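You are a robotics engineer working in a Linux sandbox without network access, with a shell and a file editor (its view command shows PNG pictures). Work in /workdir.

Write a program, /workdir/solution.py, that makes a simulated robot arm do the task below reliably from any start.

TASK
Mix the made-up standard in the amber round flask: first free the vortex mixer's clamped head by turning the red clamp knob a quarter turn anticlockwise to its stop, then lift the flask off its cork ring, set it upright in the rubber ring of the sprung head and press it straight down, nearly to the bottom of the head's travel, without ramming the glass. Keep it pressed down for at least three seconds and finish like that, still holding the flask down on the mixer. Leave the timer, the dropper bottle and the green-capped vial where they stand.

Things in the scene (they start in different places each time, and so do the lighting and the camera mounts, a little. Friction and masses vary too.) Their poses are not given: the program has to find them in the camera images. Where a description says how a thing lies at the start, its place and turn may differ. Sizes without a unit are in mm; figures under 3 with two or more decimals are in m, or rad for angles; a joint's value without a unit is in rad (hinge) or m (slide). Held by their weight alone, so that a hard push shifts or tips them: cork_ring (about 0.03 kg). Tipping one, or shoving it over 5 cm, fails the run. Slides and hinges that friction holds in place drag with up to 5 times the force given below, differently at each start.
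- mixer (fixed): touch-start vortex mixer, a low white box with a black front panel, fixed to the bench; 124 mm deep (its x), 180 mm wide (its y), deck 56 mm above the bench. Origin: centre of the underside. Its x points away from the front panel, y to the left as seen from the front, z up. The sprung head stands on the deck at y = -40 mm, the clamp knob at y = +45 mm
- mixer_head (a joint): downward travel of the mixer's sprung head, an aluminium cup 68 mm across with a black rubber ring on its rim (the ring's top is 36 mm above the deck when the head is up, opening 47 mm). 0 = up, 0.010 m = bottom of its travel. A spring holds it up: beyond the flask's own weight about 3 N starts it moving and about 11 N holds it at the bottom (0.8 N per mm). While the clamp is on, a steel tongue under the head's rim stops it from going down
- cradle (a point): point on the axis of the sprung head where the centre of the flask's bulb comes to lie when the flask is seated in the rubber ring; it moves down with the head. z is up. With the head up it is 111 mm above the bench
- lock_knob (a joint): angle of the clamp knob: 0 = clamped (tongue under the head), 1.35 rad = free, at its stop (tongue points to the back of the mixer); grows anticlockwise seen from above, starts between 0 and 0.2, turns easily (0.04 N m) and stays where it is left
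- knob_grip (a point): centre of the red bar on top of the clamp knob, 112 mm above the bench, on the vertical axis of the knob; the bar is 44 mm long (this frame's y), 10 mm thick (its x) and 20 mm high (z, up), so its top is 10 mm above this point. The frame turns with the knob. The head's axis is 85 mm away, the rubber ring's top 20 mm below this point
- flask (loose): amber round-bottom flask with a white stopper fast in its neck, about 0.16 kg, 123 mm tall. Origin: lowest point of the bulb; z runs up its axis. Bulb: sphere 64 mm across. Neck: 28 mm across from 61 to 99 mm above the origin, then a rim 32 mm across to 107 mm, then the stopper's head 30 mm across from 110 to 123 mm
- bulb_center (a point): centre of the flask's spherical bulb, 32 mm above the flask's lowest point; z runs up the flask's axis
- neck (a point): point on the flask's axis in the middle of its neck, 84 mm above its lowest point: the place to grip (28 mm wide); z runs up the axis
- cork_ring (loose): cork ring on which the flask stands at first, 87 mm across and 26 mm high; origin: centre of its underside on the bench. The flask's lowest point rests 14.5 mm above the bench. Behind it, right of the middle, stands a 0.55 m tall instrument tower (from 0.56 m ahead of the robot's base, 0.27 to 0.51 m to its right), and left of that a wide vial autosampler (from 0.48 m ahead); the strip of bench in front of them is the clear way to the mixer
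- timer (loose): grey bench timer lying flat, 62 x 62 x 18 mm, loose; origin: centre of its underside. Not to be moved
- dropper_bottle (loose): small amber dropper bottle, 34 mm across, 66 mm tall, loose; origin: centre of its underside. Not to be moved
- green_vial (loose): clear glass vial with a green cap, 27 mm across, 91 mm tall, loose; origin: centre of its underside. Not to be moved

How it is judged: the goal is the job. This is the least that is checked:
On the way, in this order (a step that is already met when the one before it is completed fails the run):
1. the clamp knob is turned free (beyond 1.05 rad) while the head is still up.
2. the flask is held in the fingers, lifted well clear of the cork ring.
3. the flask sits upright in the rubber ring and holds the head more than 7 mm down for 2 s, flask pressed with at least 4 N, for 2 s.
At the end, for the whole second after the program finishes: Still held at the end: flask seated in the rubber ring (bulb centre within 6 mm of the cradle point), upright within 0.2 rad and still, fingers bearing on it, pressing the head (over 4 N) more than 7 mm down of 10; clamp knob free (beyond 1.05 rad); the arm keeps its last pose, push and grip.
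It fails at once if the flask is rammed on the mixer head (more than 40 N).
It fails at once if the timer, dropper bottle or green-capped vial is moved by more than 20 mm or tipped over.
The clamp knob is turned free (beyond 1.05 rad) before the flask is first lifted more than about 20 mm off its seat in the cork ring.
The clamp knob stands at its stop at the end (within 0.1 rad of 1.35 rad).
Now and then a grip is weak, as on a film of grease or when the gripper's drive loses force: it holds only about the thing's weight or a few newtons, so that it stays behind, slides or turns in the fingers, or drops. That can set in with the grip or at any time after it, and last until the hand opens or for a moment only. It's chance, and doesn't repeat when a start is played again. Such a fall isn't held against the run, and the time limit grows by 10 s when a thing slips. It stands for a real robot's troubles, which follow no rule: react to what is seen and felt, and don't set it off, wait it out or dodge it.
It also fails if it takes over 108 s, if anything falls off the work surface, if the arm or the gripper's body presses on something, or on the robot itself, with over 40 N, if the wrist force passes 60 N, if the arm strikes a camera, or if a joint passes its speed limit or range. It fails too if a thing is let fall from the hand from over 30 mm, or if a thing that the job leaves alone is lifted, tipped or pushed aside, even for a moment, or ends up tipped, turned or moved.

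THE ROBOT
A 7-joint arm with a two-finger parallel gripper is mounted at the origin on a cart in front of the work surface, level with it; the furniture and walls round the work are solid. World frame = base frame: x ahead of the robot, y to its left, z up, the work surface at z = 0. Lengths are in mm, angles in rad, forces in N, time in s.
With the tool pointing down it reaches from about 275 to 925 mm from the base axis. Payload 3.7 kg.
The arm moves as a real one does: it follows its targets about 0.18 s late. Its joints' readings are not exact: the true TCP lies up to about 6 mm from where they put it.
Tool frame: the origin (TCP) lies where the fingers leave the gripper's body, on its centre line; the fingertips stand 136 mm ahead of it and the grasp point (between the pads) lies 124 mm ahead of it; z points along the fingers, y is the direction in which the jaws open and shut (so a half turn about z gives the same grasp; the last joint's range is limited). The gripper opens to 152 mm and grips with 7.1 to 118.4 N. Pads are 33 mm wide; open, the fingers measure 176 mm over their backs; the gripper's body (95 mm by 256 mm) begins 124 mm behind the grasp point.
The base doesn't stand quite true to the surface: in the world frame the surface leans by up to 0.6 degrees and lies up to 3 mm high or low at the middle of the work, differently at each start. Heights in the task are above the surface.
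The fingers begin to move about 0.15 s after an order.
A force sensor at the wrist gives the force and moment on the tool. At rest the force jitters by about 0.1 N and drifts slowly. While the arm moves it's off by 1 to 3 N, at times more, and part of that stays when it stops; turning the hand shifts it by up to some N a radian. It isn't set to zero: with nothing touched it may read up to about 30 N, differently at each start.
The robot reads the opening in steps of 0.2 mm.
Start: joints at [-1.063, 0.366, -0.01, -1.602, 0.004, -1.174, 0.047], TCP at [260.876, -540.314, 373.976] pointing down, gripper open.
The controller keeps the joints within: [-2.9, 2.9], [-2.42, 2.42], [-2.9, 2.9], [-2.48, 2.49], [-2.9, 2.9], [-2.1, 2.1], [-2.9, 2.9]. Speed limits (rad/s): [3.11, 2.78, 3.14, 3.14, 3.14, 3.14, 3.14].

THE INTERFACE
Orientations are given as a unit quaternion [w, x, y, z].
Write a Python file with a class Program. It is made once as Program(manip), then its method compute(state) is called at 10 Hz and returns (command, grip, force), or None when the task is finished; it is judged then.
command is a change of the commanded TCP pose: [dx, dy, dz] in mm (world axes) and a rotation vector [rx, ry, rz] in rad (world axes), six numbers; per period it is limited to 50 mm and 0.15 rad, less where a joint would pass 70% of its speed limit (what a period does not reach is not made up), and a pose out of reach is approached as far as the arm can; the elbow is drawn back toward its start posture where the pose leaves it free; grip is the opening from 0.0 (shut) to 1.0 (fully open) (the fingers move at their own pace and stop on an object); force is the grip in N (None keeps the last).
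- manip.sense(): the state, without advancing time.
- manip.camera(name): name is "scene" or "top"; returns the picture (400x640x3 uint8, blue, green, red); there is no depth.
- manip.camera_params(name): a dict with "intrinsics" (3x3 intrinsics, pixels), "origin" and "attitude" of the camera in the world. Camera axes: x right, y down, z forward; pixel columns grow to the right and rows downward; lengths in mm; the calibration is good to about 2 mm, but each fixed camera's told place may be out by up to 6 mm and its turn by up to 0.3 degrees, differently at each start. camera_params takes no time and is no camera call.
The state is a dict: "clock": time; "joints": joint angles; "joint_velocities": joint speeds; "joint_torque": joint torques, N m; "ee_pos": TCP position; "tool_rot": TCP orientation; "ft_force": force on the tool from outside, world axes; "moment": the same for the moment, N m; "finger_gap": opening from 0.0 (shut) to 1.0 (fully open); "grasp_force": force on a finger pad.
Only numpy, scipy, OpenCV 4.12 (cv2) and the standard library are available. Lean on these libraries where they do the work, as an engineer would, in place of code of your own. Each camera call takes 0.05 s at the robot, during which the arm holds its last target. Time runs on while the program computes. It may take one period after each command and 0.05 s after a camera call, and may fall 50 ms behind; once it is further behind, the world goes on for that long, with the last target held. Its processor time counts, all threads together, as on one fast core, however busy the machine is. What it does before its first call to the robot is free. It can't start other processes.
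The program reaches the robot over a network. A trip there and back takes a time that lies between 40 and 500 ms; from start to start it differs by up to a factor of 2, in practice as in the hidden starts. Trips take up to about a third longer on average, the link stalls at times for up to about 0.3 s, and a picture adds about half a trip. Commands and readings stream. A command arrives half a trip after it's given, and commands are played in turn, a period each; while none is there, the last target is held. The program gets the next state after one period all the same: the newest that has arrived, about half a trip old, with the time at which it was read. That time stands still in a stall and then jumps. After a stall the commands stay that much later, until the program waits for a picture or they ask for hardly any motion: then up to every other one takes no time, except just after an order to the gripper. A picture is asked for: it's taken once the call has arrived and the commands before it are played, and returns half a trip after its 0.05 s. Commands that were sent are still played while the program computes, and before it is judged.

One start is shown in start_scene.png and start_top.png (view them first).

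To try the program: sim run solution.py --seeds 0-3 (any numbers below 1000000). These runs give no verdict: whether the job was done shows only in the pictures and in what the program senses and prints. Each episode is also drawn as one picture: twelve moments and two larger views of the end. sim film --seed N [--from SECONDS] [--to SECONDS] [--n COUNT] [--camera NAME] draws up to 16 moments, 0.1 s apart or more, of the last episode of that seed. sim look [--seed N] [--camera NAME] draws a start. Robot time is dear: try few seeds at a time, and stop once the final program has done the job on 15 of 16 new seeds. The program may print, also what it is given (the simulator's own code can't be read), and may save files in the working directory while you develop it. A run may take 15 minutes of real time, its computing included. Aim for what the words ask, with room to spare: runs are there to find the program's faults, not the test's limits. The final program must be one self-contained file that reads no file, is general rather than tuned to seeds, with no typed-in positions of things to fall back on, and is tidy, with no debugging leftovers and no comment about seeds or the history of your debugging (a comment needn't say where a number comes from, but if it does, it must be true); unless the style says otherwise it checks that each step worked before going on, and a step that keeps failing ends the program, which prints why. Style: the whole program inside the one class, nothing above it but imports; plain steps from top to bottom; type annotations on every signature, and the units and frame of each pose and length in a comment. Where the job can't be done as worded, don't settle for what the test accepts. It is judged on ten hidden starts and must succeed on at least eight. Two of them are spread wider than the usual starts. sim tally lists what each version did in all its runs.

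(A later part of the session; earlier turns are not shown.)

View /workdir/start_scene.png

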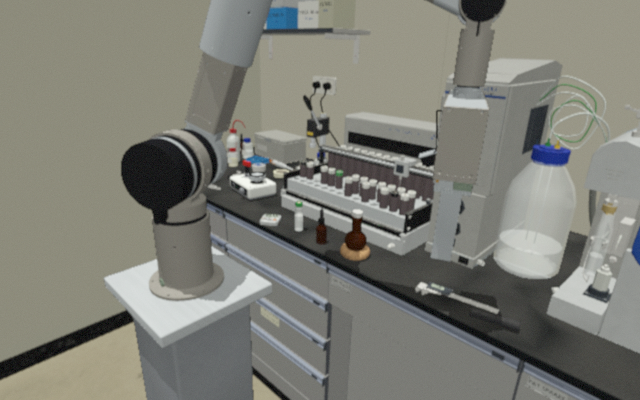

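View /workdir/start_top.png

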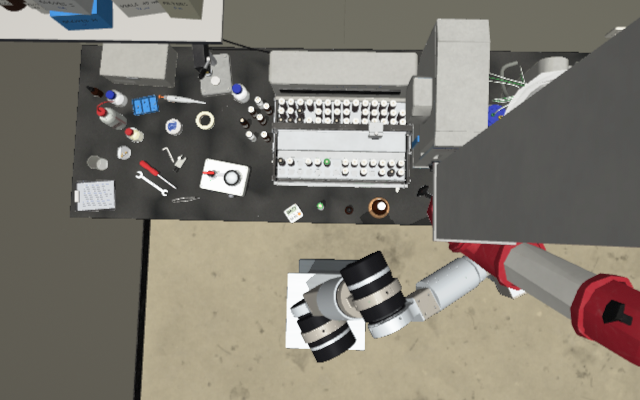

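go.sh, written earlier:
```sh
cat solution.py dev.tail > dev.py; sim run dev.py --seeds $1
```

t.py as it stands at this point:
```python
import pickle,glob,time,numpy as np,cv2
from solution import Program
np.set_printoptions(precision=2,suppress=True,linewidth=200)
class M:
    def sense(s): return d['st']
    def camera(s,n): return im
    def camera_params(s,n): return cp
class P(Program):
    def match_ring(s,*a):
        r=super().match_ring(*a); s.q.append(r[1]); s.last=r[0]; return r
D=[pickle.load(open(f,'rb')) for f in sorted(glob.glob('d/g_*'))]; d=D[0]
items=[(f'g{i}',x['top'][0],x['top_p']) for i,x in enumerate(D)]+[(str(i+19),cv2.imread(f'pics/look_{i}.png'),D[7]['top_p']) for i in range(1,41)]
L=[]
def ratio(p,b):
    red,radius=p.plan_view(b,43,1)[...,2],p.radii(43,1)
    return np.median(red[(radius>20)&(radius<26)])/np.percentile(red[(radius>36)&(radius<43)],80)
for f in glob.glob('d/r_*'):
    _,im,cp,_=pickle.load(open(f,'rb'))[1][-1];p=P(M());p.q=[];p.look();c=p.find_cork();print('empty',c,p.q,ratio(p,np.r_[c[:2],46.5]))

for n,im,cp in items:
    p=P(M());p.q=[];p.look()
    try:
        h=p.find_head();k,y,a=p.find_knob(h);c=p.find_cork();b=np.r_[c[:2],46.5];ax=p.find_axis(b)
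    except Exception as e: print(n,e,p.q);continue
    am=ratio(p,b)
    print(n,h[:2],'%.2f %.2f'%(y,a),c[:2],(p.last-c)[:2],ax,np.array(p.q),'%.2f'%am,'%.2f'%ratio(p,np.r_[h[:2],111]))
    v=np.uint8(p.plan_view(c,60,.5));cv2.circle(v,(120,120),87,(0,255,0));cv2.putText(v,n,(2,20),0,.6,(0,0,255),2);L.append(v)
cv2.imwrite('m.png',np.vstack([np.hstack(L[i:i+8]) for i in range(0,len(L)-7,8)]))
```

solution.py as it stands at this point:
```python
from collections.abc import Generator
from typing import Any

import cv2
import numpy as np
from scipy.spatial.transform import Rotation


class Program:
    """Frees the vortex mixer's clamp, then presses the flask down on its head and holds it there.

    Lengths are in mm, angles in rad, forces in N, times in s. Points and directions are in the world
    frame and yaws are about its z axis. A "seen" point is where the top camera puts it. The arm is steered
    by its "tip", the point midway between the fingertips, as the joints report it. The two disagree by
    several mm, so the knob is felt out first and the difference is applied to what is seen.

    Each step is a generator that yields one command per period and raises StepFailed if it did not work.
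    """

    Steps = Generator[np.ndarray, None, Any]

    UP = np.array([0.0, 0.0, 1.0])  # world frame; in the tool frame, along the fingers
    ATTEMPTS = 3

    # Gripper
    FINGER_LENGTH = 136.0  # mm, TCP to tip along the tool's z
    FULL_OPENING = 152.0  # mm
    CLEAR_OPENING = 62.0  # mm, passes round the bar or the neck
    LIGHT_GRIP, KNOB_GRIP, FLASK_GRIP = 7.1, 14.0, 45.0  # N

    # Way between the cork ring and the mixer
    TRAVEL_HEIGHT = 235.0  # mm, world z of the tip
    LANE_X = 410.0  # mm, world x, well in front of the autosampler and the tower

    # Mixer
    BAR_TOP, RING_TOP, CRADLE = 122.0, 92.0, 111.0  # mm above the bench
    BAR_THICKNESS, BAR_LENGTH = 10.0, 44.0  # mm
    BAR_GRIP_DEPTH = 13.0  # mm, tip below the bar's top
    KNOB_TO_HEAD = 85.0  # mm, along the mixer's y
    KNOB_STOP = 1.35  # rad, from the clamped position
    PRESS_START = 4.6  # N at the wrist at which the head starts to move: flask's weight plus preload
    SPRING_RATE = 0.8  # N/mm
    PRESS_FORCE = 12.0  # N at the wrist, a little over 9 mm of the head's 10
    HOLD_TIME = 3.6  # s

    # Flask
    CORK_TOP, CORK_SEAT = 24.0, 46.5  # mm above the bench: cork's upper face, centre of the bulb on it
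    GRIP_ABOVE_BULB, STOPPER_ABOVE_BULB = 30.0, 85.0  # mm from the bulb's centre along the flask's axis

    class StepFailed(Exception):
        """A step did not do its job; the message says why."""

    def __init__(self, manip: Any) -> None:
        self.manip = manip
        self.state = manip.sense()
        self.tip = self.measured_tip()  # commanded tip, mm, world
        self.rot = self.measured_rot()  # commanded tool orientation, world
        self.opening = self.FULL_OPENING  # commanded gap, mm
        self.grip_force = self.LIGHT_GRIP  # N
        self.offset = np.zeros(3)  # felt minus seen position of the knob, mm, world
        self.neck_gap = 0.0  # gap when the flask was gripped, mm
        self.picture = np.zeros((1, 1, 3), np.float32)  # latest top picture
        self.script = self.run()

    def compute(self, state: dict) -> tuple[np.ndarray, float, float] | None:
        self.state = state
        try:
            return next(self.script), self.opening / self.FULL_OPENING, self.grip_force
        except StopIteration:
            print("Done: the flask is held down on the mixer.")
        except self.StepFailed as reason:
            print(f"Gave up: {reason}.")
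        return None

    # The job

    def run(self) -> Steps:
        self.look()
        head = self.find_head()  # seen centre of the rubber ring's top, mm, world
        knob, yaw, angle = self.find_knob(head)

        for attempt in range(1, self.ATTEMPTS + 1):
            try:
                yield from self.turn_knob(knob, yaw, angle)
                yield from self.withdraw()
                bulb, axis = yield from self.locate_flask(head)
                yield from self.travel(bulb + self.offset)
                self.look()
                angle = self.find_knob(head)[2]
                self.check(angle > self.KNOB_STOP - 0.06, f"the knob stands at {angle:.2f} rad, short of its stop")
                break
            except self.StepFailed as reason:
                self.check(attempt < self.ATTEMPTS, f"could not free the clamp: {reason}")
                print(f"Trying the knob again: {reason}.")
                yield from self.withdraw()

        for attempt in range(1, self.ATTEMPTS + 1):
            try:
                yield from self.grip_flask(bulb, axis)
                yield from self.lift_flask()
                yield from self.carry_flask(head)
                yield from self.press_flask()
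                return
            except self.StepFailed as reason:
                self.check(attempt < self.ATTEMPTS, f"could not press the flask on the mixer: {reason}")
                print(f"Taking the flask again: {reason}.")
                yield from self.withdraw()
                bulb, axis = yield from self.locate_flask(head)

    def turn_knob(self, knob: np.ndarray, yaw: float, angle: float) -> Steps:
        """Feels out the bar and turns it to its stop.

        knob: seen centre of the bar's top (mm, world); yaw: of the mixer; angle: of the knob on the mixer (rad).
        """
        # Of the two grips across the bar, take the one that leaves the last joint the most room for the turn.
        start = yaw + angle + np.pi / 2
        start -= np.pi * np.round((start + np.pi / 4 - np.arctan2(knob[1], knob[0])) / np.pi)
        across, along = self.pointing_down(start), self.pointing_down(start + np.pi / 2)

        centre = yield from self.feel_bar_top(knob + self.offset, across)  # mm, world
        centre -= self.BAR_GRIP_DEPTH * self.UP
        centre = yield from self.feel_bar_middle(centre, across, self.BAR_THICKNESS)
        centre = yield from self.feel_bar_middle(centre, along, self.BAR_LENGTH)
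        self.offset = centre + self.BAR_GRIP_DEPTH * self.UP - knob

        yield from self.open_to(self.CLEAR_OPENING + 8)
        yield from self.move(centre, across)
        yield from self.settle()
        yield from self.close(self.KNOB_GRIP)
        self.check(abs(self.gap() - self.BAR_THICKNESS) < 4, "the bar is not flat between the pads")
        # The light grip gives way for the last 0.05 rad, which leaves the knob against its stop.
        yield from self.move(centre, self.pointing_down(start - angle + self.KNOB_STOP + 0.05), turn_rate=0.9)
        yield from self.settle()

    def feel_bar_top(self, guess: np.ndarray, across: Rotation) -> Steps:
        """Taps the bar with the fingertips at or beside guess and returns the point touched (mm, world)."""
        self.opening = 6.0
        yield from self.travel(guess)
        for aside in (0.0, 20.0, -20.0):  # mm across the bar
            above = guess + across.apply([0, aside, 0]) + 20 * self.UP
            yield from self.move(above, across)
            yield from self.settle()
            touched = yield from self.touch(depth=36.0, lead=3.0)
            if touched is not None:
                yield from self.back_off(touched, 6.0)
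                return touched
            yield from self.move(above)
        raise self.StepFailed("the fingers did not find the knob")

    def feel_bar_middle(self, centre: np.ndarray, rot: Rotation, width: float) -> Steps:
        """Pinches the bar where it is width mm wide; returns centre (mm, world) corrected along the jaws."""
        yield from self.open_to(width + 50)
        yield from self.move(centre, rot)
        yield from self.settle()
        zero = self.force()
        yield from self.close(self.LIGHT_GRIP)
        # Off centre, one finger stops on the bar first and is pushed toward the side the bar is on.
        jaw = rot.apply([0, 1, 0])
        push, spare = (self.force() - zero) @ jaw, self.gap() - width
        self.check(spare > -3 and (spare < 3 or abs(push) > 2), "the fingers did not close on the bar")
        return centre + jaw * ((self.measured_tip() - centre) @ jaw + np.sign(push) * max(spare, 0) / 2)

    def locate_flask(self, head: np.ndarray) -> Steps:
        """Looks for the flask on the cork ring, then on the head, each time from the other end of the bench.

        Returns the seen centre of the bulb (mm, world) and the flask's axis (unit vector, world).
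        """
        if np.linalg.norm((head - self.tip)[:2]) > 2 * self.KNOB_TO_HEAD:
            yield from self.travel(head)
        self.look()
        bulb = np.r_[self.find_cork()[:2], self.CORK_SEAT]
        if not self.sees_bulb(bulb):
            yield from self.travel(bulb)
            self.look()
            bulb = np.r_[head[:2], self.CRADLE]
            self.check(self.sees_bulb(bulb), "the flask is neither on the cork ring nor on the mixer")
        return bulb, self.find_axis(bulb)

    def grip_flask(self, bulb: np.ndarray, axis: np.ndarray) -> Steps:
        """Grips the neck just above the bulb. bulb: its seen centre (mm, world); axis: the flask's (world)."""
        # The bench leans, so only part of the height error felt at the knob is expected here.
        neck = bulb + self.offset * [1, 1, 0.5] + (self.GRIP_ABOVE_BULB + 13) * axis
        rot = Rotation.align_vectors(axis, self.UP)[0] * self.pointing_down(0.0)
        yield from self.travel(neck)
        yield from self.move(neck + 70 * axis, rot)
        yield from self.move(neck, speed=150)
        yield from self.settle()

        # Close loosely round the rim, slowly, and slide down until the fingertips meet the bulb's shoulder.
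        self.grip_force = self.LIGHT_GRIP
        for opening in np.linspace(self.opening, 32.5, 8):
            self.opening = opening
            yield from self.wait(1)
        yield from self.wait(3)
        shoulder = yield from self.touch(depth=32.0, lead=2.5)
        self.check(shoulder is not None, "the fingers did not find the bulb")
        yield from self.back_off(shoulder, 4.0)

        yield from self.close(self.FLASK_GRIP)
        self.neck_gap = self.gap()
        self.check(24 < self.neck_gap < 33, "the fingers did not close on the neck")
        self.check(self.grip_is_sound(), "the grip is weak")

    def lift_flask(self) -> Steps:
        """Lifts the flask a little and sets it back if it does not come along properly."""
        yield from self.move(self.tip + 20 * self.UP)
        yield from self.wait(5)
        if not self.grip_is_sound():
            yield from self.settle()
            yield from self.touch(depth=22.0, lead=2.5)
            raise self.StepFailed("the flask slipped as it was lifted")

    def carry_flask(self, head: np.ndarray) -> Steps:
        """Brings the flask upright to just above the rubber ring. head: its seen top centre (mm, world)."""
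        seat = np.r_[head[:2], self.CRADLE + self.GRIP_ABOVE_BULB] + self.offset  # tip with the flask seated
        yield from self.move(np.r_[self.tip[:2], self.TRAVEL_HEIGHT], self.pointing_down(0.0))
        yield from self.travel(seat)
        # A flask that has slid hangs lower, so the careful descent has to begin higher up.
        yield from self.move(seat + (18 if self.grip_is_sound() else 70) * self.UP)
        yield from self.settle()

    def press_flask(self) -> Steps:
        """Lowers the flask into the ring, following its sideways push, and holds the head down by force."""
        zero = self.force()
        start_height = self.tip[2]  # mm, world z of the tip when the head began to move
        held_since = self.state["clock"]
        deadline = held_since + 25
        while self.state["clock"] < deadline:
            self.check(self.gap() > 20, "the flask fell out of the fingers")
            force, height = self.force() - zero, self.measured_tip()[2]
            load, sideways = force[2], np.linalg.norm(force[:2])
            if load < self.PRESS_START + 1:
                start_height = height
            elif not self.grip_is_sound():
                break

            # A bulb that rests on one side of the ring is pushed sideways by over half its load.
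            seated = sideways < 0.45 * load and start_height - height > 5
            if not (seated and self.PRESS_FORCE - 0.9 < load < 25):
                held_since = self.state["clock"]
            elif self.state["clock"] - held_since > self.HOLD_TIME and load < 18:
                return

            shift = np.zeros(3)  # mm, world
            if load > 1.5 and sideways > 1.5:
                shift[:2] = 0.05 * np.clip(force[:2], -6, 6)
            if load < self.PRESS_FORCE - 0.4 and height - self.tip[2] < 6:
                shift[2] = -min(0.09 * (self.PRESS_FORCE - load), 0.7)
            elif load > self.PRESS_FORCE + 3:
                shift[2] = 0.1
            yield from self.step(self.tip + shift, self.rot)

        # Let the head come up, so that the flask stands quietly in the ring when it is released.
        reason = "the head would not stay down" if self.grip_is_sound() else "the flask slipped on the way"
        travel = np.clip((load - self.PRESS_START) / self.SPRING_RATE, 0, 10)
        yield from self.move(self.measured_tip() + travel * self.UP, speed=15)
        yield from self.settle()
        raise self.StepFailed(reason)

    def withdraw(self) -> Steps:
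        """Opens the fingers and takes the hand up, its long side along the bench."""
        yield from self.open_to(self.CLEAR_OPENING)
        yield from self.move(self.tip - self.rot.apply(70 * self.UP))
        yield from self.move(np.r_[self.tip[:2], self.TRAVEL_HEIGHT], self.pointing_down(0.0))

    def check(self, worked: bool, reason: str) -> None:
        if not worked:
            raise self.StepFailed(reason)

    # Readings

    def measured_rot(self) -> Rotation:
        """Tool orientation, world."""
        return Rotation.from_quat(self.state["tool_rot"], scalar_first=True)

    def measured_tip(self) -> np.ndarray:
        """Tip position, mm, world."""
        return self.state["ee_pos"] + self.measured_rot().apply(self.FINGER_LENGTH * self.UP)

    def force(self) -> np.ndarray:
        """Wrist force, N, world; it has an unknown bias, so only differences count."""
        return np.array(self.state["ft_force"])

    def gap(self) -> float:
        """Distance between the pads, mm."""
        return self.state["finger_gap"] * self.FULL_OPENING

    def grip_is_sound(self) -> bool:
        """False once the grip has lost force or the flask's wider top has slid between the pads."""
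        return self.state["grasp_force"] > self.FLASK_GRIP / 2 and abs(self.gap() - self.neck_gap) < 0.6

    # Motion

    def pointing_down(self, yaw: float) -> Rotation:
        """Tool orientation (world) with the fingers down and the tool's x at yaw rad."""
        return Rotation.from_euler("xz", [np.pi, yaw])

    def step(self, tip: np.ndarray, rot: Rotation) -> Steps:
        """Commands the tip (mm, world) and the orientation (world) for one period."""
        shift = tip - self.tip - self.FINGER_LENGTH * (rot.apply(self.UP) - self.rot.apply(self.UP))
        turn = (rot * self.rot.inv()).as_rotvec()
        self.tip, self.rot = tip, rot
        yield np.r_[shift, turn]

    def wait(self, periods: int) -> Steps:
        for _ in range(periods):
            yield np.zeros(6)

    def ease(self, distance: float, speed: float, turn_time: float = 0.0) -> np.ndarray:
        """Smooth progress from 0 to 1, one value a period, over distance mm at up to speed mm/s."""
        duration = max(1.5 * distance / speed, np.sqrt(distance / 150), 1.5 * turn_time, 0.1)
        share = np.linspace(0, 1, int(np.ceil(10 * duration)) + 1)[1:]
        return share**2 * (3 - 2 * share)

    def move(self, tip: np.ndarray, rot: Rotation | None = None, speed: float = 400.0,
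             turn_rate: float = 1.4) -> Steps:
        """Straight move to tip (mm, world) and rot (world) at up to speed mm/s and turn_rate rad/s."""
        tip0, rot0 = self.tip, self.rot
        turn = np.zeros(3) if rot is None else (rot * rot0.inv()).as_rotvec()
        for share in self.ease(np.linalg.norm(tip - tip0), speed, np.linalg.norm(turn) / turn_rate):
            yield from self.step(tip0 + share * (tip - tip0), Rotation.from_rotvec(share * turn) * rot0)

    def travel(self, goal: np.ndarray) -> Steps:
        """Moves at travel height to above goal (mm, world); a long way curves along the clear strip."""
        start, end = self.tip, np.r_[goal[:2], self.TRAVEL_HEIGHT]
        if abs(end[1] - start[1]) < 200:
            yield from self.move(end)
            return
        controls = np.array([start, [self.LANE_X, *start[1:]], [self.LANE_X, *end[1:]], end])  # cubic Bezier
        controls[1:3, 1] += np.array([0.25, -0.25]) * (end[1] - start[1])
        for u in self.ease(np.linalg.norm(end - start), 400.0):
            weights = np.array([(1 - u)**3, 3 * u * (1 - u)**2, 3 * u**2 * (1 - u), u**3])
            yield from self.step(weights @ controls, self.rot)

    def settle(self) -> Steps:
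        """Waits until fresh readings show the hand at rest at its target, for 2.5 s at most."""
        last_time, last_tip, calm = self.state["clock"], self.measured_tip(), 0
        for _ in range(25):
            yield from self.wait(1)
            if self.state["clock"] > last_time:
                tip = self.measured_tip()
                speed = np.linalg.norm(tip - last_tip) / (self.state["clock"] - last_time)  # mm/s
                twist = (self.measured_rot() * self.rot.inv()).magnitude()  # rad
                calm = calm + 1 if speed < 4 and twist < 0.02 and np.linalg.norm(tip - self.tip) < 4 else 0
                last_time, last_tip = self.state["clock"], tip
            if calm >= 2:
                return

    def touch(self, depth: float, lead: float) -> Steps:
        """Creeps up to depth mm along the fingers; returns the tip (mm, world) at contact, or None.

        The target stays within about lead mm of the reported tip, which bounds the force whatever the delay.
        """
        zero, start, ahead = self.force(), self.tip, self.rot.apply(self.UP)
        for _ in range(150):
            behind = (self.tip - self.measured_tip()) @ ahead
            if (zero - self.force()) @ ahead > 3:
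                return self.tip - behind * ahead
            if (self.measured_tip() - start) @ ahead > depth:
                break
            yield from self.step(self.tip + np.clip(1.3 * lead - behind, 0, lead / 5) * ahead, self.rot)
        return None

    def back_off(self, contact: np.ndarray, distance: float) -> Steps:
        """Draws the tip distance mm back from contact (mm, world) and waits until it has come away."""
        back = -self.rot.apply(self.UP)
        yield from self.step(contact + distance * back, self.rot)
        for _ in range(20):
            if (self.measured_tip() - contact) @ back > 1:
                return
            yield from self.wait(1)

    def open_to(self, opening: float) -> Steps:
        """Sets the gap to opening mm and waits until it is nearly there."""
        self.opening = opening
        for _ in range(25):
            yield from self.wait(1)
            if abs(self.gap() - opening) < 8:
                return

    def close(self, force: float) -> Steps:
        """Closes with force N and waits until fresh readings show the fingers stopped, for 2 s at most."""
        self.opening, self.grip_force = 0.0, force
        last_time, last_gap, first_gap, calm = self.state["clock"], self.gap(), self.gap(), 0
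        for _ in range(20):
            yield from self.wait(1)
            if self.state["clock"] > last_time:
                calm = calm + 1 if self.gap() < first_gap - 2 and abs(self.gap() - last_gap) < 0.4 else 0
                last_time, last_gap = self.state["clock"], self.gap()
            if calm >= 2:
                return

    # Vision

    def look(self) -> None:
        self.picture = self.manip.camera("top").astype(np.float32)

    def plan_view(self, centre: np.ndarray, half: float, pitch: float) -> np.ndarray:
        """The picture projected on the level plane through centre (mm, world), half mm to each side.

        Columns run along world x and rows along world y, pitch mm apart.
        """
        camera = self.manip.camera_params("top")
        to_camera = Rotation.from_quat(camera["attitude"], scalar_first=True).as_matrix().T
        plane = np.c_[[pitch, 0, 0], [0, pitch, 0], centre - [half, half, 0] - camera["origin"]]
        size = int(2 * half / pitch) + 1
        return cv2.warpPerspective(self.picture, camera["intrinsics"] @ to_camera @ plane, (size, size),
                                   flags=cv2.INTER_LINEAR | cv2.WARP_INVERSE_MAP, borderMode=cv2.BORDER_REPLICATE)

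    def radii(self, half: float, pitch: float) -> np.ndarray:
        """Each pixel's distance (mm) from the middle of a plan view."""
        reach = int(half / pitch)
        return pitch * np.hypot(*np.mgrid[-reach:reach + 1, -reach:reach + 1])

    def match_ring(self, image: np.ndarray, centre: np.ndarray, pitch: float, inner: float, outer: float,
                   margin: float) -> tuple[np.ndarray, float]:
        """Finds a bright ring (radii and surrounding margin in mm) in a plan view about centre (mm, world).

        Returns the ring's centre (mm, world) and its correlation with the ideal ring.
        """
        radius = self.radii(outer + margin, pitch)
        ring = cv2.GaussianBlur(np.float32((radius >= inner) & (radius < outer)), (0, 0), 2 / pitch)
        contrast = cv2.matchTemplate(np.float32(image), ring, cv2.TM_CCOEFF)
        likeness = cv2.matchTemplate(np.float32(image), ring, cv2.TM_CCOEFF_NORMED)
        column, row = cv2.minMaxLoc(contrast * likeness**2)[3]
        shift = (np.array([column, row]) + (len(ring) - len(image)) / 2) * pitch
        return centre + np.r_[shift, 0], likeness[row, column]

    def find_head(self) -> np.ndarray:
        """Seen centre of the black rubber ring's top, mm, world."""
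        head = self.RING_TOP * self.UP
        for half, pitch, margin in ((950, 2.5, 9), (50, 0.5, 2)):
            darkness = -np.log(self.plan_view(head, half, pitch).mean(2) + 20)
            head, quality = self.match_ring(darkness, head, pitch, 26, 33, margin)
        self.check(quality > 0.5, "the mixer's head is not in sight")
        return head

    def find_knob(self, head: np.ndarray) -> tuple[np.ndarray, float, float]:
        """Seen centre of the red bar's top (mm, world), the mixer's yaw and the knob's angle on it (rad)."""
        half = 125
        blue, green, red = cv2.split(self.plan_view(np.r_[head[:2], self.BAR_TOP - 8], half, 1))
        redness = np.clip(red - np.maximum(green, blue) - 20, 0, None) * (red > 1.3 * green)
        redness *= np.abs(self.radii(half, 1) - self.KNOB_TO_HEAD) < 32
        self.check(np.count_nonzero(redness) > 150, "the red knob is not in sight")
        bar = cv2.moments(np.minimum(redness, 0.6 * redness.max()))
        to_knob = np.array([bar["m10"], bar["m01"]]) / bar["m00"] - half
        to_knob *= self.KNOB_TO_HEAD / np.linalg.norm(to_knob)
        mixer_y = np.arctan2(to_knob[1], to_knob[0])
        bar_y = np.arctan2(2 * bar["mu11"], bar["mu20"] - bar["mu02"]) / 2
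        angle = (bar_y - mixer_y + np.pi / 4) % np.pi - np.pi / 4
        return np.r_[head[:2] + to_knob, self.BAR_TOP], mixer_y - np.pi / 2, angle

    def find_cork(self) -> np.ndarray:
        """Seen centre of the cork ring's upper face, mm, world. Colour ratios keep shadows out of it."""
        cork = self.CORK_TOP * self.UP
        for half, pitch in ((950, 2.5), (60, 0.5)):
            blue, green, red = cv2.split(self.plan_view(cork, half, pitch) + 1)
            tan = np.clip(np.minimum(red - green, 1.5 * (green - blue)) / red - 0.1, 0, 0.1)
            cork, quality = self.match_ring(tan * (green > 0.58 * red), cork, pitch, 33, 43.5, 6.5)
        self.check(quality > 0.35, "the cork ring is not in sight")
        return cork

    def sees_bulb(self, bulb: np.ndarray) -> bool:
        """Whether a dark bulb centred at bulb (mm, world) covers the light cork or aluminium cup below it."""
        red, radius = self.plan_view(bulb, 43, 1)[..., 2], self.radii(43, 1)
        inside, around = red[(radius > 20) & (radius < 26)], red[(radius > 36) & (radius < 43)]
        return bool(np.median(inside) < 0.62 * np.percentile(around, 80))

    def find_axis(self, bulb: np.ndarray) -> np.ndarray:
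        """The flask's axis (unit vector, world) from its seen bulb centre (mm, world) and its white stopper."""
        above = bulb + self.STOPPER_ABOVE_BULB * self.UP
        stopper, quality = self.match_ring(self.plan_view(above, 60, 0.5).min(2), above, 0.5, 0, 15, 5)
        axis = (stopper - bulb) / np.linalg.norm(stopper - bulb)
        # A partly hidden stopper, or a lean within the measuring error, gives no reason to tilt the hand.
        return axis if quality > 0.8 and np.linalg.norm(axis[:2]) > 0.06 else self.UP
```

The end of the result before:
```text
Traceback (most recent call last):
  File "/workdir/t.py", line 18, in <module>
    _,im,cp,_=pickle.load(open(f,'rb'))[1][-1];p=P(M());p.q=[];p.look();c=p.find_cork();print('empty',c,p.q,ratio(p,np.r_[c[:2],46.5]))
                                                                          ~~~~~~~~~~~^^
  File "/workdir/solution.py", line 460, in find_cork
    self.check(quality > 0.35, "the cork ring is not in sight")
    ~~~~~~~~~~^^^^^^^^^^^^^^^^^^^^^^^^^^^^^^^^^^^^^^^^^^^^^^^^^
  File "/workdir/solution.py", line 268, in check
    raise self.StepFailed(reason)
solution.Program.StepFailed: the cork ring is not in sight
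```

```bash
cd /workdir; wc -l solution.py; sed -i "s/^class P(Program):/class P(Program):\n    def check(s,w,r):\n        if not w: print('FAIL',r)/" t.py; python3 t.py
```

```text
475 solution.py
FAIL the cork ring is not in sight
empty [ 289.5 -574.5   24. ] [np.float32(0.31243217), np.float32(0.31819478)] 0.87331223
empty [ 416. -209.   24.] [np.float32(0.60180587), np.float32(0.61676544)] 1.0319101
empty [ 413.5 -300.5   24. ] [np.float32(0.5623262), np.float32(0.5690809)] 1.0357851
empty [ 433.5 -332.5   24. ] [np.float32(0.56765264), np.float32(0.57108235)] 0.9722267
empty [ 421.5 -320.5   24. ] [np.float32(0.58002204), np.float32(0.580535)] 0.97700995
empty [ 484.5 -375.    24. ] [np.float32(0.5640964), np.float32(0.5625836)] 1.0084202
empty [ 415.5 -271.    24. ] [np.float32(0.5718538), np.float32(0.57635474)] 1.0634111
empty [ 409. -332.   24.] [np.float32(0.56599456), np.float32(0.56810635)] 1.0456514
g0 [432.  305.5] -0.24 0.01 [ 425.5 -326. ] [-1.  -0.5] [0. 0. 1.] [0.83 0.83 0.75 0.77 0.96] 0.30 0.56
g1 [570. 320.] -0.33 0.16 [ 423.5 -245.5] [ 0.  -1.5] [0. 0. 1.] [0.86 0.86 0.78 0.79 0.96] 0.32 0.65
g2 [570.5 322. ] -0.17 0.13 [ 437.5 -342. ] [ 0. -2.] [0. 0. 1.] [0.81 0.83 0.73 0.73 0.97] 0.27 0.52
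g3 [559. 423.] 0.54 0.12 [ 409.5 -335. ] [ 1.5 -1.5] [0. 0. 1.] [0.83 0.84 0.75 0.75 0.96] 0.28 0.56
g4 [505.  296.5] 0.08 0.16 [ 420.5 -214. ] [ 1.5 -0.5] [0. 0. 1.] [0.85 0.87 0.8  0.82 0.95] 0.30 0.74
g5 [452.  308.5] -0.11 0.22 [ 417.  -303.5] [ 1. -1.] [0. 0. 1.] [0.89 0.9  0.75 0.76 0.98] 0.36 0.66
g6 [576.  334.5] 0.04 0.02 [ 488. -382.] [-4.5 -3.5] [0. 0. 1.] [0.85 0.85 0.63 0.63 0.71] 0.22 0.67
g7 [508.5 334. ] -0.19 0.19 [ 420.5 -275.5] [-1. -2.] [0. 0. 1.] [0.85 0.87 0.81 0.81 0.96] 0.28 0.57
20 [421.5 314.5] 0.01 0.05 [ 412.5 -338.5] [ 0.5 -1.5] [0. 0. 1.] [0.66 0.67 0.69 0.7  0.93] 0.44 0.34
21 [492.5 338.5] -0.39 0.15 [ 376.5 -312. ] [ 1.5 -0.5] [0. 0. 1.] [0.81 0.81 0.63 0.64 0.96] 0.33 0.56
22 [469.  309.5] 0.18 0.10 [ 400.  -221.5] [1. 0.] [0. 0. 1.] [0.76 0.77 0.82 0.83 0.96] 0.30 0.63
23 [577.5 308. ] -0.26 0.13 [ 419.5 -281.5] [ 0.5 -2. ] [0. 0. 1.] [0.79 0.8  0.76 0.77 0.98] 0.31 0.47
24 [531.  341.5] -0.30 0.13 [ 413.5 -216. ] [-1.  1.] [0. 0. 1.] [0.85 0.87 0.85 0.87 0.98] 0.37 0.65
25 [450.  349.5] -0.23 0.04 [ 406.5 -208. ] [ 0.5 -1.5] [0. 0. 1.] [0.8  0.8  0.62 0.62 0.98] 0.41 0.53
26 [528.5 327. ] -0.23 0.15 [ 410.  -244.5] [1.5 1.5] [0. 0. 1.] [0.8  0.8  0.61 0.61 0.98] 0.43 0.57
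27 [566.  331.5] -0.29 0.12 [ 422. -286.] [ 0. -1.] [0. 0. 1.] [0.79 0.79 0.75 0.77 0.95] 0.29 0.51
28 [453.  356.5] 0.16 0.03 [ 406.5 -181.5] [ 2.  -0.5] [0. 0. 1.] [0.84 0.85 0.78 0.8  0.96] 0.31 0.63
29 [417.5 311.5] -0.26 0.02 [ 394. -365.] [1.5 0.5] [0. 0. 1.] [0.79 0.79 0.73 0.74 0.96] 0.27 0.61
30 [487.5 286. ] -0.13 0.19 [ 414.  -358.5] [1.5 0. ] [0. 0. 1.] [0.8  0.8  0.71 0.72 0.96] 0.34 0.50
31 [569. 345.] 0.12 0.19 [ 399.5 -387. ] [ 2.5 -1.5] [0. 0. 1.] [0.79 0.8  0.66 0.67 0.81] 0.25 0.56
32 [501.  331.5] 0.22 0.16 [ 416. -307.] [ 1. -1.] [0. 0. 1.] [0.85 0.86 0.7  0.73 0.95] 0.28 0.65
33 [506.5 336. ] 0.01 0.13 [ 388.5 -284. ] [1.5 2.5] [0. 0. 1.] [0.79 0.79 0.78 0.8  0.94] 0.35 0.57
34 [428.5 343. ] -0.10 0.11 [ 435. -196.] [-1.  1.] [0. 0. 1.] [0.84 0.85 0.79 0.8  0.98] 0.39 0.67
35 [532.5 325.5] 0.36 0.03 [ 393. -302.] [0.5 0. ] [0. 0. 1.] [0.81 0.82 0.56 0.56 0.99] 0.34 0.59
36 [461.5 302. ] -0.01 0.15 [ 388.5 -322. ] [3.5 1.5] [0. 0. 1.] [0.81 0.81 0.68 0.69 0.97] 0.37 0.62
37 [525.5 344. ] 0.17 0.09 [ 381.5 -371. ] [ 1.  -1.5] [0. 0. 1.] [0.82 0.83 0.7  0.71 0.97] 0.26 0.61
38 [470.  291.5] 0.38 0.23 [ 394.5 -217. ] [2.5 2. ] [0. 0. 1.] [0.83 0.83 0.75 0.76 0.98] 0.34 0.58
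39 [539. 313.] -0.29 0.10 [ 482. -417.] [-40.  -39.5] [0. 0. 1.] [0.8  0.8  0.54 0.53 0.51] 0.24 0.66
40 [553.  317.5] -0.07 0.13 [ 398.5 -330. ] [2.5 2. ] [0. 0. 1.] [0.8  0.8  0.57 0.57 0.97] 0.32 0.58
41 [546.5 340.5] 0.53 0.21 [ 383.5 -344. ] [ 2.5 -0.5] [0. 0. 1.] [0.75 0.78 0.52 0.52 0.97] 0.37 0.60
42 [539.5 369.5] 0.21 0.09 [ 386. -291.] [3.  0.5] [0. 0. 1.] [0.81 0.81 0.82 0.84 0.98] 0.40 0.60
43 [571.5 322. ] 0.48 0.14 [ 416.5 -219.5] [-0.5 -0.5] [0. 0. 1.] [0.81 0.84 0.81 0.83 0.97] 0.31 0.67
44 [538.5 271.5] 0.01 0.08 [ 484.5 -448.5] [ 0.5 -2.5] [0. 0. 1.] [0.8  0.81 0.6  0.6  0.93] 0.30 0.52
45 [458.5 278. ] 0.34 0.16 [ 391.  -336.5] [1.5 0.5] [0. 0. 1.] [0.77 0.78 0.74 0.76 0.97] 0.28 0.48
46 [567. 318.] -0.04 0.20 [ 513.5 -418. ] [0.  3.5] [0. 0. 1.] [0.86 0.86 0.64 0.64 0.63] 0.27 0.64
47 [522.  323.5] -0.18 0.20 [ 500.5 -415.5] [-38.   -7.5] [0. 0. 1.] [0.82 0.83 0.6  0.61 0.52] 0.22 0.59
48 [482.5 350. ] 0.53 0.20 [ 400.5 -291. ] [1.5 0.5] [0. 0. 1.] [0.78 0.78 0.79 0.79 0.96] 0.32 0.56
49 [469.  283.5] -0.31 0.13 [ 395.  -317.5] [2.  0.5] [0. 0. 1.] [0.85 0.85 0.51 0.51 0.98] 0.49 0.55
50 [557.  367.5] 0.42 0.07 [ 400. -399.] [ 0.5 -0.5] [0. 0. 1.] [0.74 0.76 0.69 0.69 0.96] 0.27 0.53
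51 [542.5 345.5] 0.24 0.19 [ 422.5 -256. ] [ 0.5 -2. ] [0. 0. 1.] [0.85 0.85 0.79 0.8  0.96] 0.25 0.61
52 [484.5 325.5] 0.08 0.14 [ 420.5 -351.5] [ 0.5 -0.5] [0. 0. 1.] [0.81 0.8  0.71 0.72 0.96] 0.28 0.54
53 [478.5 291.5] -0.13 0.03 [ 413.5 -211.5] [1.  2.5] [0. 0. 1.] [0.81 0.82 0.78 0.8  0.97] 0.27 0.60
54 [480.5 334. ] 0.11 0.05 [ 464. -390.] [-2. -1.] [0. 0. 1.] [0.81 0.82 0.66 0.67 0.7 ] 0.32 0.63
55 [495.5 361. ] 0.26 0.18 [ 420.5 -193.5] [ 2.5 -1.5] [0. 0. 1.] [0.81 0.82 0.79 0.81 0.96] 0.27 0.55
56 [521. 355.] 0.06 0.15 [ 415. -210.] [ 0.5 -0.5] [0. 0. 1.] [0.81 0.8  0.8  0.81 0.97] 0.35 0.52
57 [406. 257.] -0.02 0.10 [ 391.5 -380.5] [2.5 1.5] [0. 0. 1.] [0.82 0.83 0.7  0.71 0.95] 0.24 0.59
58 [450.5 311.5] 0.02 0.15 [ 419.5 -242. ] [-0.5 -1. ] [0. 0. 1.] [0.84 0.86 0.59 0.59 0.99] 0.50 0.54
59 [517.5 353. ] 0.31 0.19 [ 388.5 -228. ] [ 2.  -1.5] [0. 0. 1.] [0.83 0.83 0.79 0.81 0.96] 0.28 0.64
```

```bash
cd /workdir; sed -i 's/(radius > 20) & (radius < 26)/(radius > 18) \& (radius < 22)/' solution.py; sed -i 's/(radius>20)&(radius<26)/(radius>18)\&(radius<22)/' t.py; python3 t.py | awk '/empty/{print} !/empty|FAIL/{printf "%s/%s ", $(NF-1), $NF}'; echo; sh go.sh 44-47
```

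```text
empty [ 289.5 -574.5   24. ] [np.float32(0.31243217), np.float32(0.31819478)] 0.8543845
empty [ 416. -209.   24.] [np.float32(0.60180587), np.float32(0.61676544)] 0.86898625
empty [ 413.5 -300.5   24. ] [np.float32(0.5623262), np.float32(0.5690809)] 0.86080086
empty [ 433.5 -332.5   24. ] [np.float32(0.56765264), np.float32(0.57108235)] 0.82885885
empty [ 421.5 -320.5   24. ] [np.float32(0.58002204), np.float32(0.580535)] 0.8401297
empty [ 484.5 -375.    24. ] [np.float32(0.5640964), np.float32(0.5625836)] 0.844212
empty [ 415.5 -271.    24. ] [np.float32(0.5718538), np.float32(0.57635474)] 0.8906226
empty [ 409. -332.   24.] [np.float32(0.56599456), np.float32(0.56810635)] 0.89481014
0.31/0.78 0.34/0.86 0.29/0.76 0.29/0.78 0.31/0.96 0.37/0.90 0.25/0.90 0.29/0.82 0.43/0.49 0.35/0.78 0.32/0.89 0.32/0.64 0.39/0.91 0.43/0.70 0.46/0.83 0.30/0.75 0.33/0.88 0.29/0.86 0.36/0.73 0.26/0.83 0.29/0.93 0.38/0.86 0.40/0.92 0.35/0.80 0.39/0.87 0.28/0.86 0.36/0.83 0.25/0.93 0.33/0.84 0.38/0.84 0.42/0.85 0.32/0.93 0.23/0.76 0.30/0.73 0.32/0.90 0.24/0.85 0.35/0.82 0.53/0.80 0.28/0.78 0.26/0.86 0.30/0.75 0.30/0.86 0.32/0.87 0.28/0.80 0.37/0.76 0.26/0.85 0.53/0.77 0.29/0.86 
seed 44: stopped at 34.63 s: the arm or the gripper's body pressed on something with over 40 N (arm wrist1 on processor_c4) (34.63 s, 0.05 s of it while the program computed)
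  peaks (forces smoothed over 0.04 s; joint_speed as a share of its limit): {'wrist_N': 19.62, 'joint_speed': 0.39}
seed 45: ran (59.31 s, 0.1 s of it while the program computed)
  peaks (forces smoothed over 0.04 s; joint_speed as a share of its limit): {'wrist_N': 29.56, 'joint_speed': 0.39}
  printed:
    Done: the flask is held down on the mixer.
    log 306126
seed 46: ran (62.23 s, 0.05 s of it while the program computed)
  peaks (forces smoothed over 0.04 s; joint_speed as a share of its limit): {'wrist_N': 19.38, 'joint_speed': 0.39}
  printed:
    Done: the flask is held down on the mixer.
    log 277426
seed 47: ran (61.94 s, 0.1 s of it while the program computed)
  peaks (forces smoothed over 0.04 s; joint_speed as a share of its limit): {'wrist_N': 21.55, 'joint_speed': 0.39}
  printed:
    Done: the flask is held down on the mixer.
    log 299853
seed 44 drawn, picture: /workdir/pics/film_23_44.png
seed 45 drawn, picture: /workdir/pics/film_23_45.png
seed 46 drawn, picture: /workdir/pics/film_23_46.png
seed 47 drawn, picture: /workdir/pics/film_23_47.png
4 run
```

View /workdir/pics/film_23_44.png

```bash
cd /workdir; ls -lt d | head -6; python3 - <<'E'
import pickle,glob,os,numpy as np
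np.set_printoptions(precision=2,suppress=True,linewidth=200)
for f in sorted(glob.glob('d/r_*'),key=os.path.getmtime)[-4:]:
    log,pics=pickle.load(open(f,'rb')); print(f,len(log)); last=None
    for l in log:
        if l['tag']!=last and l['clock']>24: print('  %.1f'%l['clock'],l['tag'],l['tip'],l['joints'],'%.1f'%(l['finger_gap']*152))
        last=l['tag']
E
```

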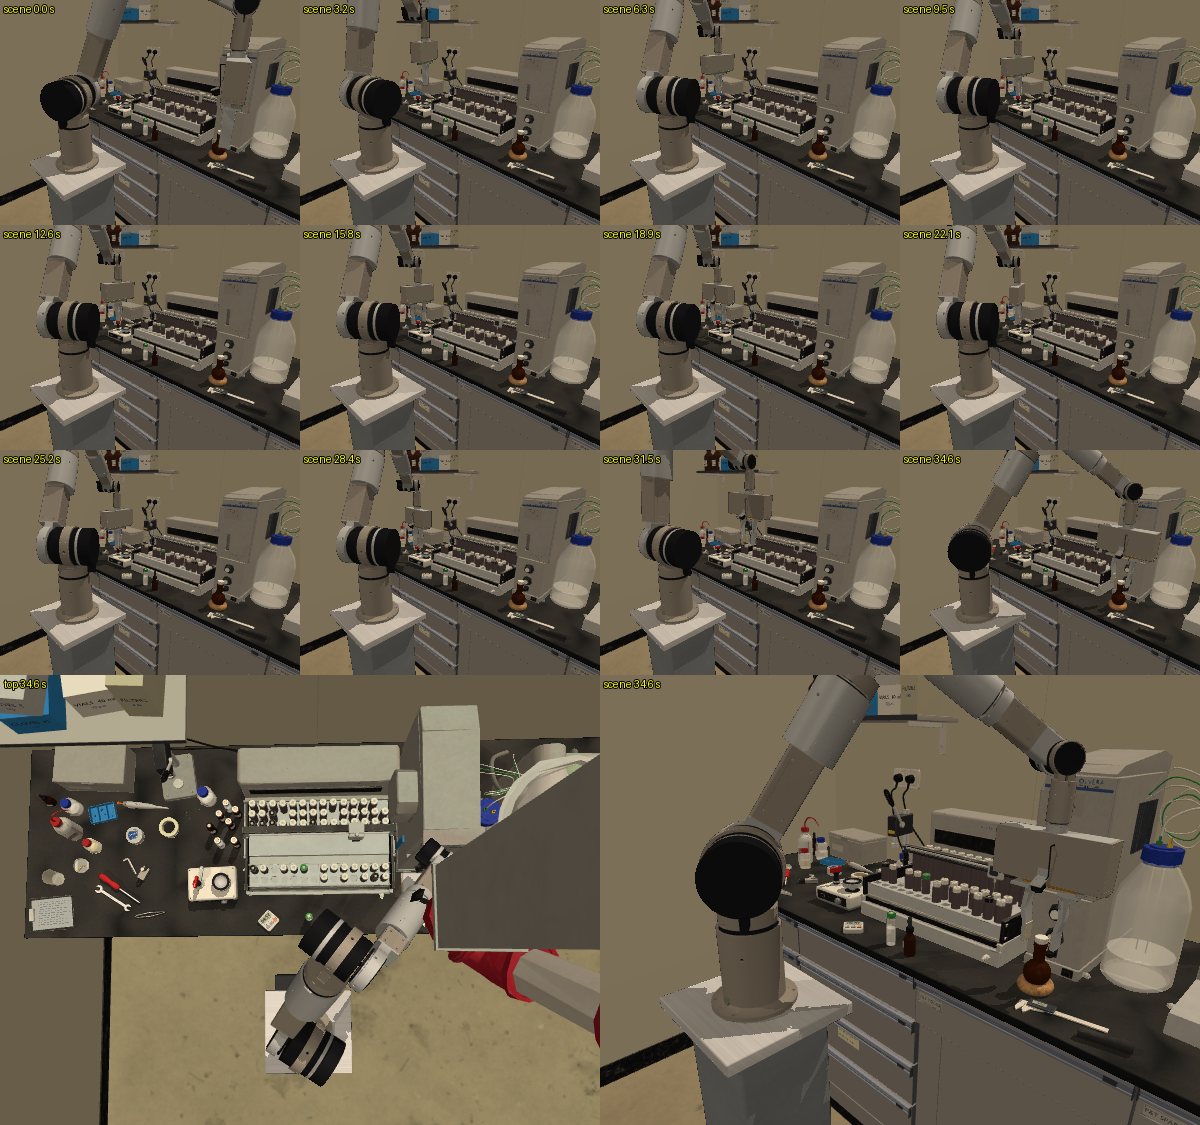

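```text
total 73992
-rw-r--r-- 1 agent agent 4245104 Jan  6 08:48 r_299853.pkl
-rw-r--r-- 1 agent agent 4245093 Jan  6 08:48 r_277426.pkl
-rw-r--r-- 1 agent agent 4227326 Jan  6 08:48 r_306126.pkl
-rw-r--r-- 1 agent agent 1742707 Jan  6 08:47 r_302973.pkl
-rw-r--r-- 1 agent agent 4213382 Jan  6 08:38 r_308709.pkl
d/r_302973.pkl 300
  24.6 turn_knob/move [545.8  396.18 109.28] [ 0.74  0.62 -0.1  -1.53  0.07 -1.    2.09] 9.9
  26.9 turn_knob/settle [547.38 396.62 109.67] [ 0.55  0.57  0.19 -1.6  -0.12 -0.98  1.01] 9.9
  27.3 withdraw/open_to [547.63 396.43 109.64] [ 0.54  0.56  0.19 -1.6  -0.12 -0.98  0.92] 10.3
  27.9 withdraw/move [549.09 394.07 111.51] [ 0.57  0.56  0.15 -1.6  -0.1  -0.98  0.9 ] 59.4
  29.3 travel [545.49 397.29 210.85] [ 0.59  0.49  0.12 -1.47 -0.07 -1.19  0.79] 61.9
d/r_306126.pkl 569
  24.5 withdraw/move [454.42 377.84 117.62] [ 0.69  0.44  0.08 -1.8  -0.05 -0.9   0.62] 60.1
  25.8 travel [452.66 379.71 209.45] [ 0.73  0.37  0.03 -1.67 -0.01 -1.1   0.67] 61.9
  28.8 grip_flask/travel/move [ 408.24 -306.    238.31] [-0.29  0.29 -0.37 -1.75  0.12 -1.11 -0.68] 61.9
  29.1 grip_flask/move [ 414.26 -320.34  236.3 ] [-0.34  0.31 -0.34 -1.72  0.12 -1.12 -0.71] 61.9
  30.5 grip_flask/settle [ 414.64 -322.39  116.95] [-0.43  0.42 -0.22 -1.88  0.12 -0.86 -0.72] 61.9
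  31.9 grip_flask [ 414.73 -322.18   92.9 ] [-0.48  0.43 -0.16 -1.92  0.1  -0.8  -0.69] 61.9
  33.0 grip_flask/touch [ 414.73 -322.22   92.95] [-0.5   0.43 -0.13 -1.92  0.08 -0.8  -0.68] 32.8
  36.7 grip_flask/back_off [ 414.83 -322.45   77.9 ] [-0.54  0.44 -0.09 -1.95  0.06 -0.76 -0.66] 32.6
  38.8 grip_flask/close [ 414.64 -323.05   77.16] [-0.54  0.44 -0.08 -1.95  0.05 -0.76 -0.65] 32.6
  39.4 lift_flask/move [ 414.4  -323.62   77.34] [-0.54  0.44 -0.08 -1.95  0.05 -0.76 -0.65] 26.8
  39.8 lift_flask [ 410.32 -319.46   80.45] [-0.54  0.43 -0.08 -1.95  0.05 -0.78 -0.65] 26.8
  40.3 carry_flask/move [ 414.19 -322.1   101.99] [-0.54  0.4  -0.08 -1.93  0.04 -0.81 -0.65] 26.8
  41.3 carry_flask/travel [ 414.22 -323.9   210.73] [-0.54  0.28 -0.08 -1.81  0.03 -1.06 -0.63] 26.8
  43.7 carry_flask/move [470.13 279.95 238.57] [ 0.36  0.23  0.29 -1.79 -0.07 -1.12  0.67] 26.8
  44.4 carry_flask/settle [482.31 300.08 190.38] [ 0.45  0.32  0.21 -1.79 -0.08 -1.04  0.69] 26.8
  45.8 press_flask [481.29 299.81 165.09] [ 0.53  0.36  0.11 -1.8  -0.05 -0.98  0.65] 26.8
  57.5  [480.14 301.77 132.38] [ 0.65  0.42 -0.04 -1.81  0.02 -0.92  0.6 ] 26.8
d/r_277426.pkl 594
  24.2 turn_knob/close [564.93 442.75 110.33] [ 0.78  0.69 -0.13 -1.4   0.09 -1.06  2.05] 69.9
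  25.2 turn_knob/move [564.57 442.82 110.29] [ 0.75  0.68 -0.07 -1.41  0.05 -1.06  2.08] 9.9
  27.3 turn_knob/settle [566.28 443.49 110.65] [ 0.59  0.63  0.19 -1.48 -0.13 -1.04  1.16] 9.9
  28.0 withdraw/open_to [566.42 443.17 110.63] [ 0.59  0.63  0.19 -1.48 -0.13 -1.04  1.01] 10.8
  28.7 withdraw/move [567.29 440.42 113.39] [ 0.61  0.63  0.15 -1.47 -0.11 -1.04  0.99] 59.4
  30.1 travel [563.25 443.52 198.54] [ 0.63  0.57  0.13 -1.36 -0.08 -1.21  0.9 ] 61.9
  33.6 grip_flask/travel/move [ 495.18 -358.59  240.7 ] [-0.42  0.42 -0.23 -1.54  0.1  -1.18 -0.66] 61.9
  34.1 grip_flask/move [ 510.32 -378.29  235.98] [-0.47  0.46 -0.19 -1.48  0.09 -1.21 -0.67] 61.9
  35.6 grip_flask/settle [ 510.42 -379.92  121.34] [-0.52  0.55 -0.11 -1.63  0.07 -0.97 -0.65] 61.9
  36.8 grip_flask [ 509.36 -379.48   87.95] [-0.54  0.58 -0.07 -1.66  0.05 -0.91 -0.64] 61.9
  37.9 grip_flask/touch [ 510.32 -380.11   90.57] [-0.56  0.57 -0.05 -1.67  0.03 -0.91 -0.62] 33.5
  41.2 grip_flask/back_off [ 510.38 -380.18   79.29] [-0.58  0.57 -0.02 -1.68  0.01 -0.88 -0.6 ] 32.6
  43.3 grip_flask/close [ 510.32 -380.69   78.59] [-0.58  0.57 -0.01 -1.68  0.01 -0.88 -0.6 ] 32.6
  43.9 lift_flask/move [ 510.1  -380.91   78.62] [-0.59  0.57 -0.01 -1.68  0.01 -0.88 -0.6 ] 26.8
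  44.3 lift_flask [ 509.18 -380.02   78.94] [-0.59  0.57 -0.01 -1.68  0.01 -0.89 -0.6 ] 26.8
  44.8 carry_flask/move [ 509.55 -379.79  103.06] [-0.59  0.54 -0.01 -1.67  0.01 -0.93 -0.6 ] 26.8
  45.8 carry_flask/travel [ 510.74 -380.48  201.89] [-0.59  0.45 -0.   -1.56  0.   -1.13 -0.59] 26.8
  48.6 carry_flask/move [542.01 328.9  239.78] [ 0.39  0.37  0.28 -1.58 -0.11 -1.19  0.7 ] 26.8
  49.4 carry_flask/settle [563.7  357.91 189.72] [ 0.47  0.48  0.22 -1.54 -0.11 -1.13  0.71] 26.8
  50.9 press_flask [562.26 358.11 160.16] [ 0.53  0.51  0.13 -1.56 -0.07 -1.07  0.67] 26.8
  60.3  [560.68 359.51 130.42] [ 0.61  0.55  0.02 -1.57 -0.01 -1.01  0.63] 26.8
d/r_299853.pkl 594
  24.5 turn_knob/close [546.54 444.41 110.38] [ 0.79  0.66 -0.11 -1.44  0.08 -1.04  2.24] 69.9
  25.4 turn_knob/move [545.98 444.6  110.38] [ 0.77  0.65 -0.06 -1.45  0.05 -1.04  2.26] 9.9
  27.5 turn_knob/settle [546.95 444.61 110.71] [ 0.6   0.61  0.2  -1.52 -0.13 -1.03  1.29] 9.9
  28.1 withdraw/open_to [547.2  444.24 110.67] [ 0.6   0.61  0.19 -1.52 -0.13 -1.02  1.2 ] 10.5
  28.7 withdraw/move [550.49 442.83 113.56] [ 0.63  0.61  0.15 -1.51 -0.11 -1.02  1.18] 59.4
  30.1 travel [542.11 448.13 209.89] [ 0.63  0.54  0.16 -1.39 -0.08 -1.22  0.96] 61.9
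  33.6 grip_flask/travel/move [ 485.82 -362.    240.  ] [-0.43  0.42 -0.23 -1.55  0.1  -1.18 -0.67] 61.9
  33.9 grip_flask/move [ 497.31 -375.12  235.76] [-0.47  0.44 -0.19 -1.51  0.1  -1.2  -0.68] 61.9
  35.4 grip_flask/settle [ 496.86 -377.61  116.61] [-0.52  0.53 -0.12 -1.66  0.07 -0.95 -0.67] 61.9
  36.5 grip_flask [ 496.05 -377.11   87.76] [-0.55  0.56 -0.08 -1.69  0.06 -0.9  -0.65] 61.9
  37.6 grip_flask/touch [ 496.93 -377.92   90.65] [-0.56  0.55 -0.06 -1.7   0.04 -0.89 -0.64] 32.8
  41.2 grip_flask/back_off [ 496.97 -377.61   76.9 ] [-0.58  0.56 -0.03 -1.72  0.02 -0.86 -0.62] 32.6
  43.3 grip_flask/close [ 496.83 -378.17   76.22] [-0.59  0.56 -0.02 -1.72  0.01 -0.86 -0.61] 32.6
  43.9 lift_flask/move [ 496.56 -378.25   76.19] [-0.59  0.56 -0.02 -1.72  0.01 -0.87 -0.61] 27.1
  44.3 lift_flask [ 493.78 -375.67   77.34] [-0.59  0.56 -0.02 -1.72  0.01 -0.88 -0.61] 27.1
  44.8 carry_flask/move [ 496.17 -377.41  100.76] [-0.59  0.53 -0.02 -1.7   0.01 -0.91 -0.61] 27.1
  45.8 carry_flask/travel [ 497.45 -378.09  208.22] [-0.6   0.43 -0.01 -1.58  0.   -1.13 -0.61] 27.1
  48.6 carry_flask/move [516.59 340.4  239.4 ] [ 0.42  0.35  0.29 -1.62 -0.11 -1.18  0.73] 27.1
  49.4 carry_flask/settle [531.4  361.2  183.99] [ 0.5   0.44  0.21 -1.61 -0.11 -1.09  0.74] 27.1
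  50.8 press_flask [530.33 361.37 160.25] [ 0.56  0.47  0.12 -1.62 -0.07 -1.05  0.7 ] 27.1
  60.1  [530.03 361.3  129.06] [ 0.64  0.52  0.01 -1.63 -0.   -0.99  0.65] 27.1
```

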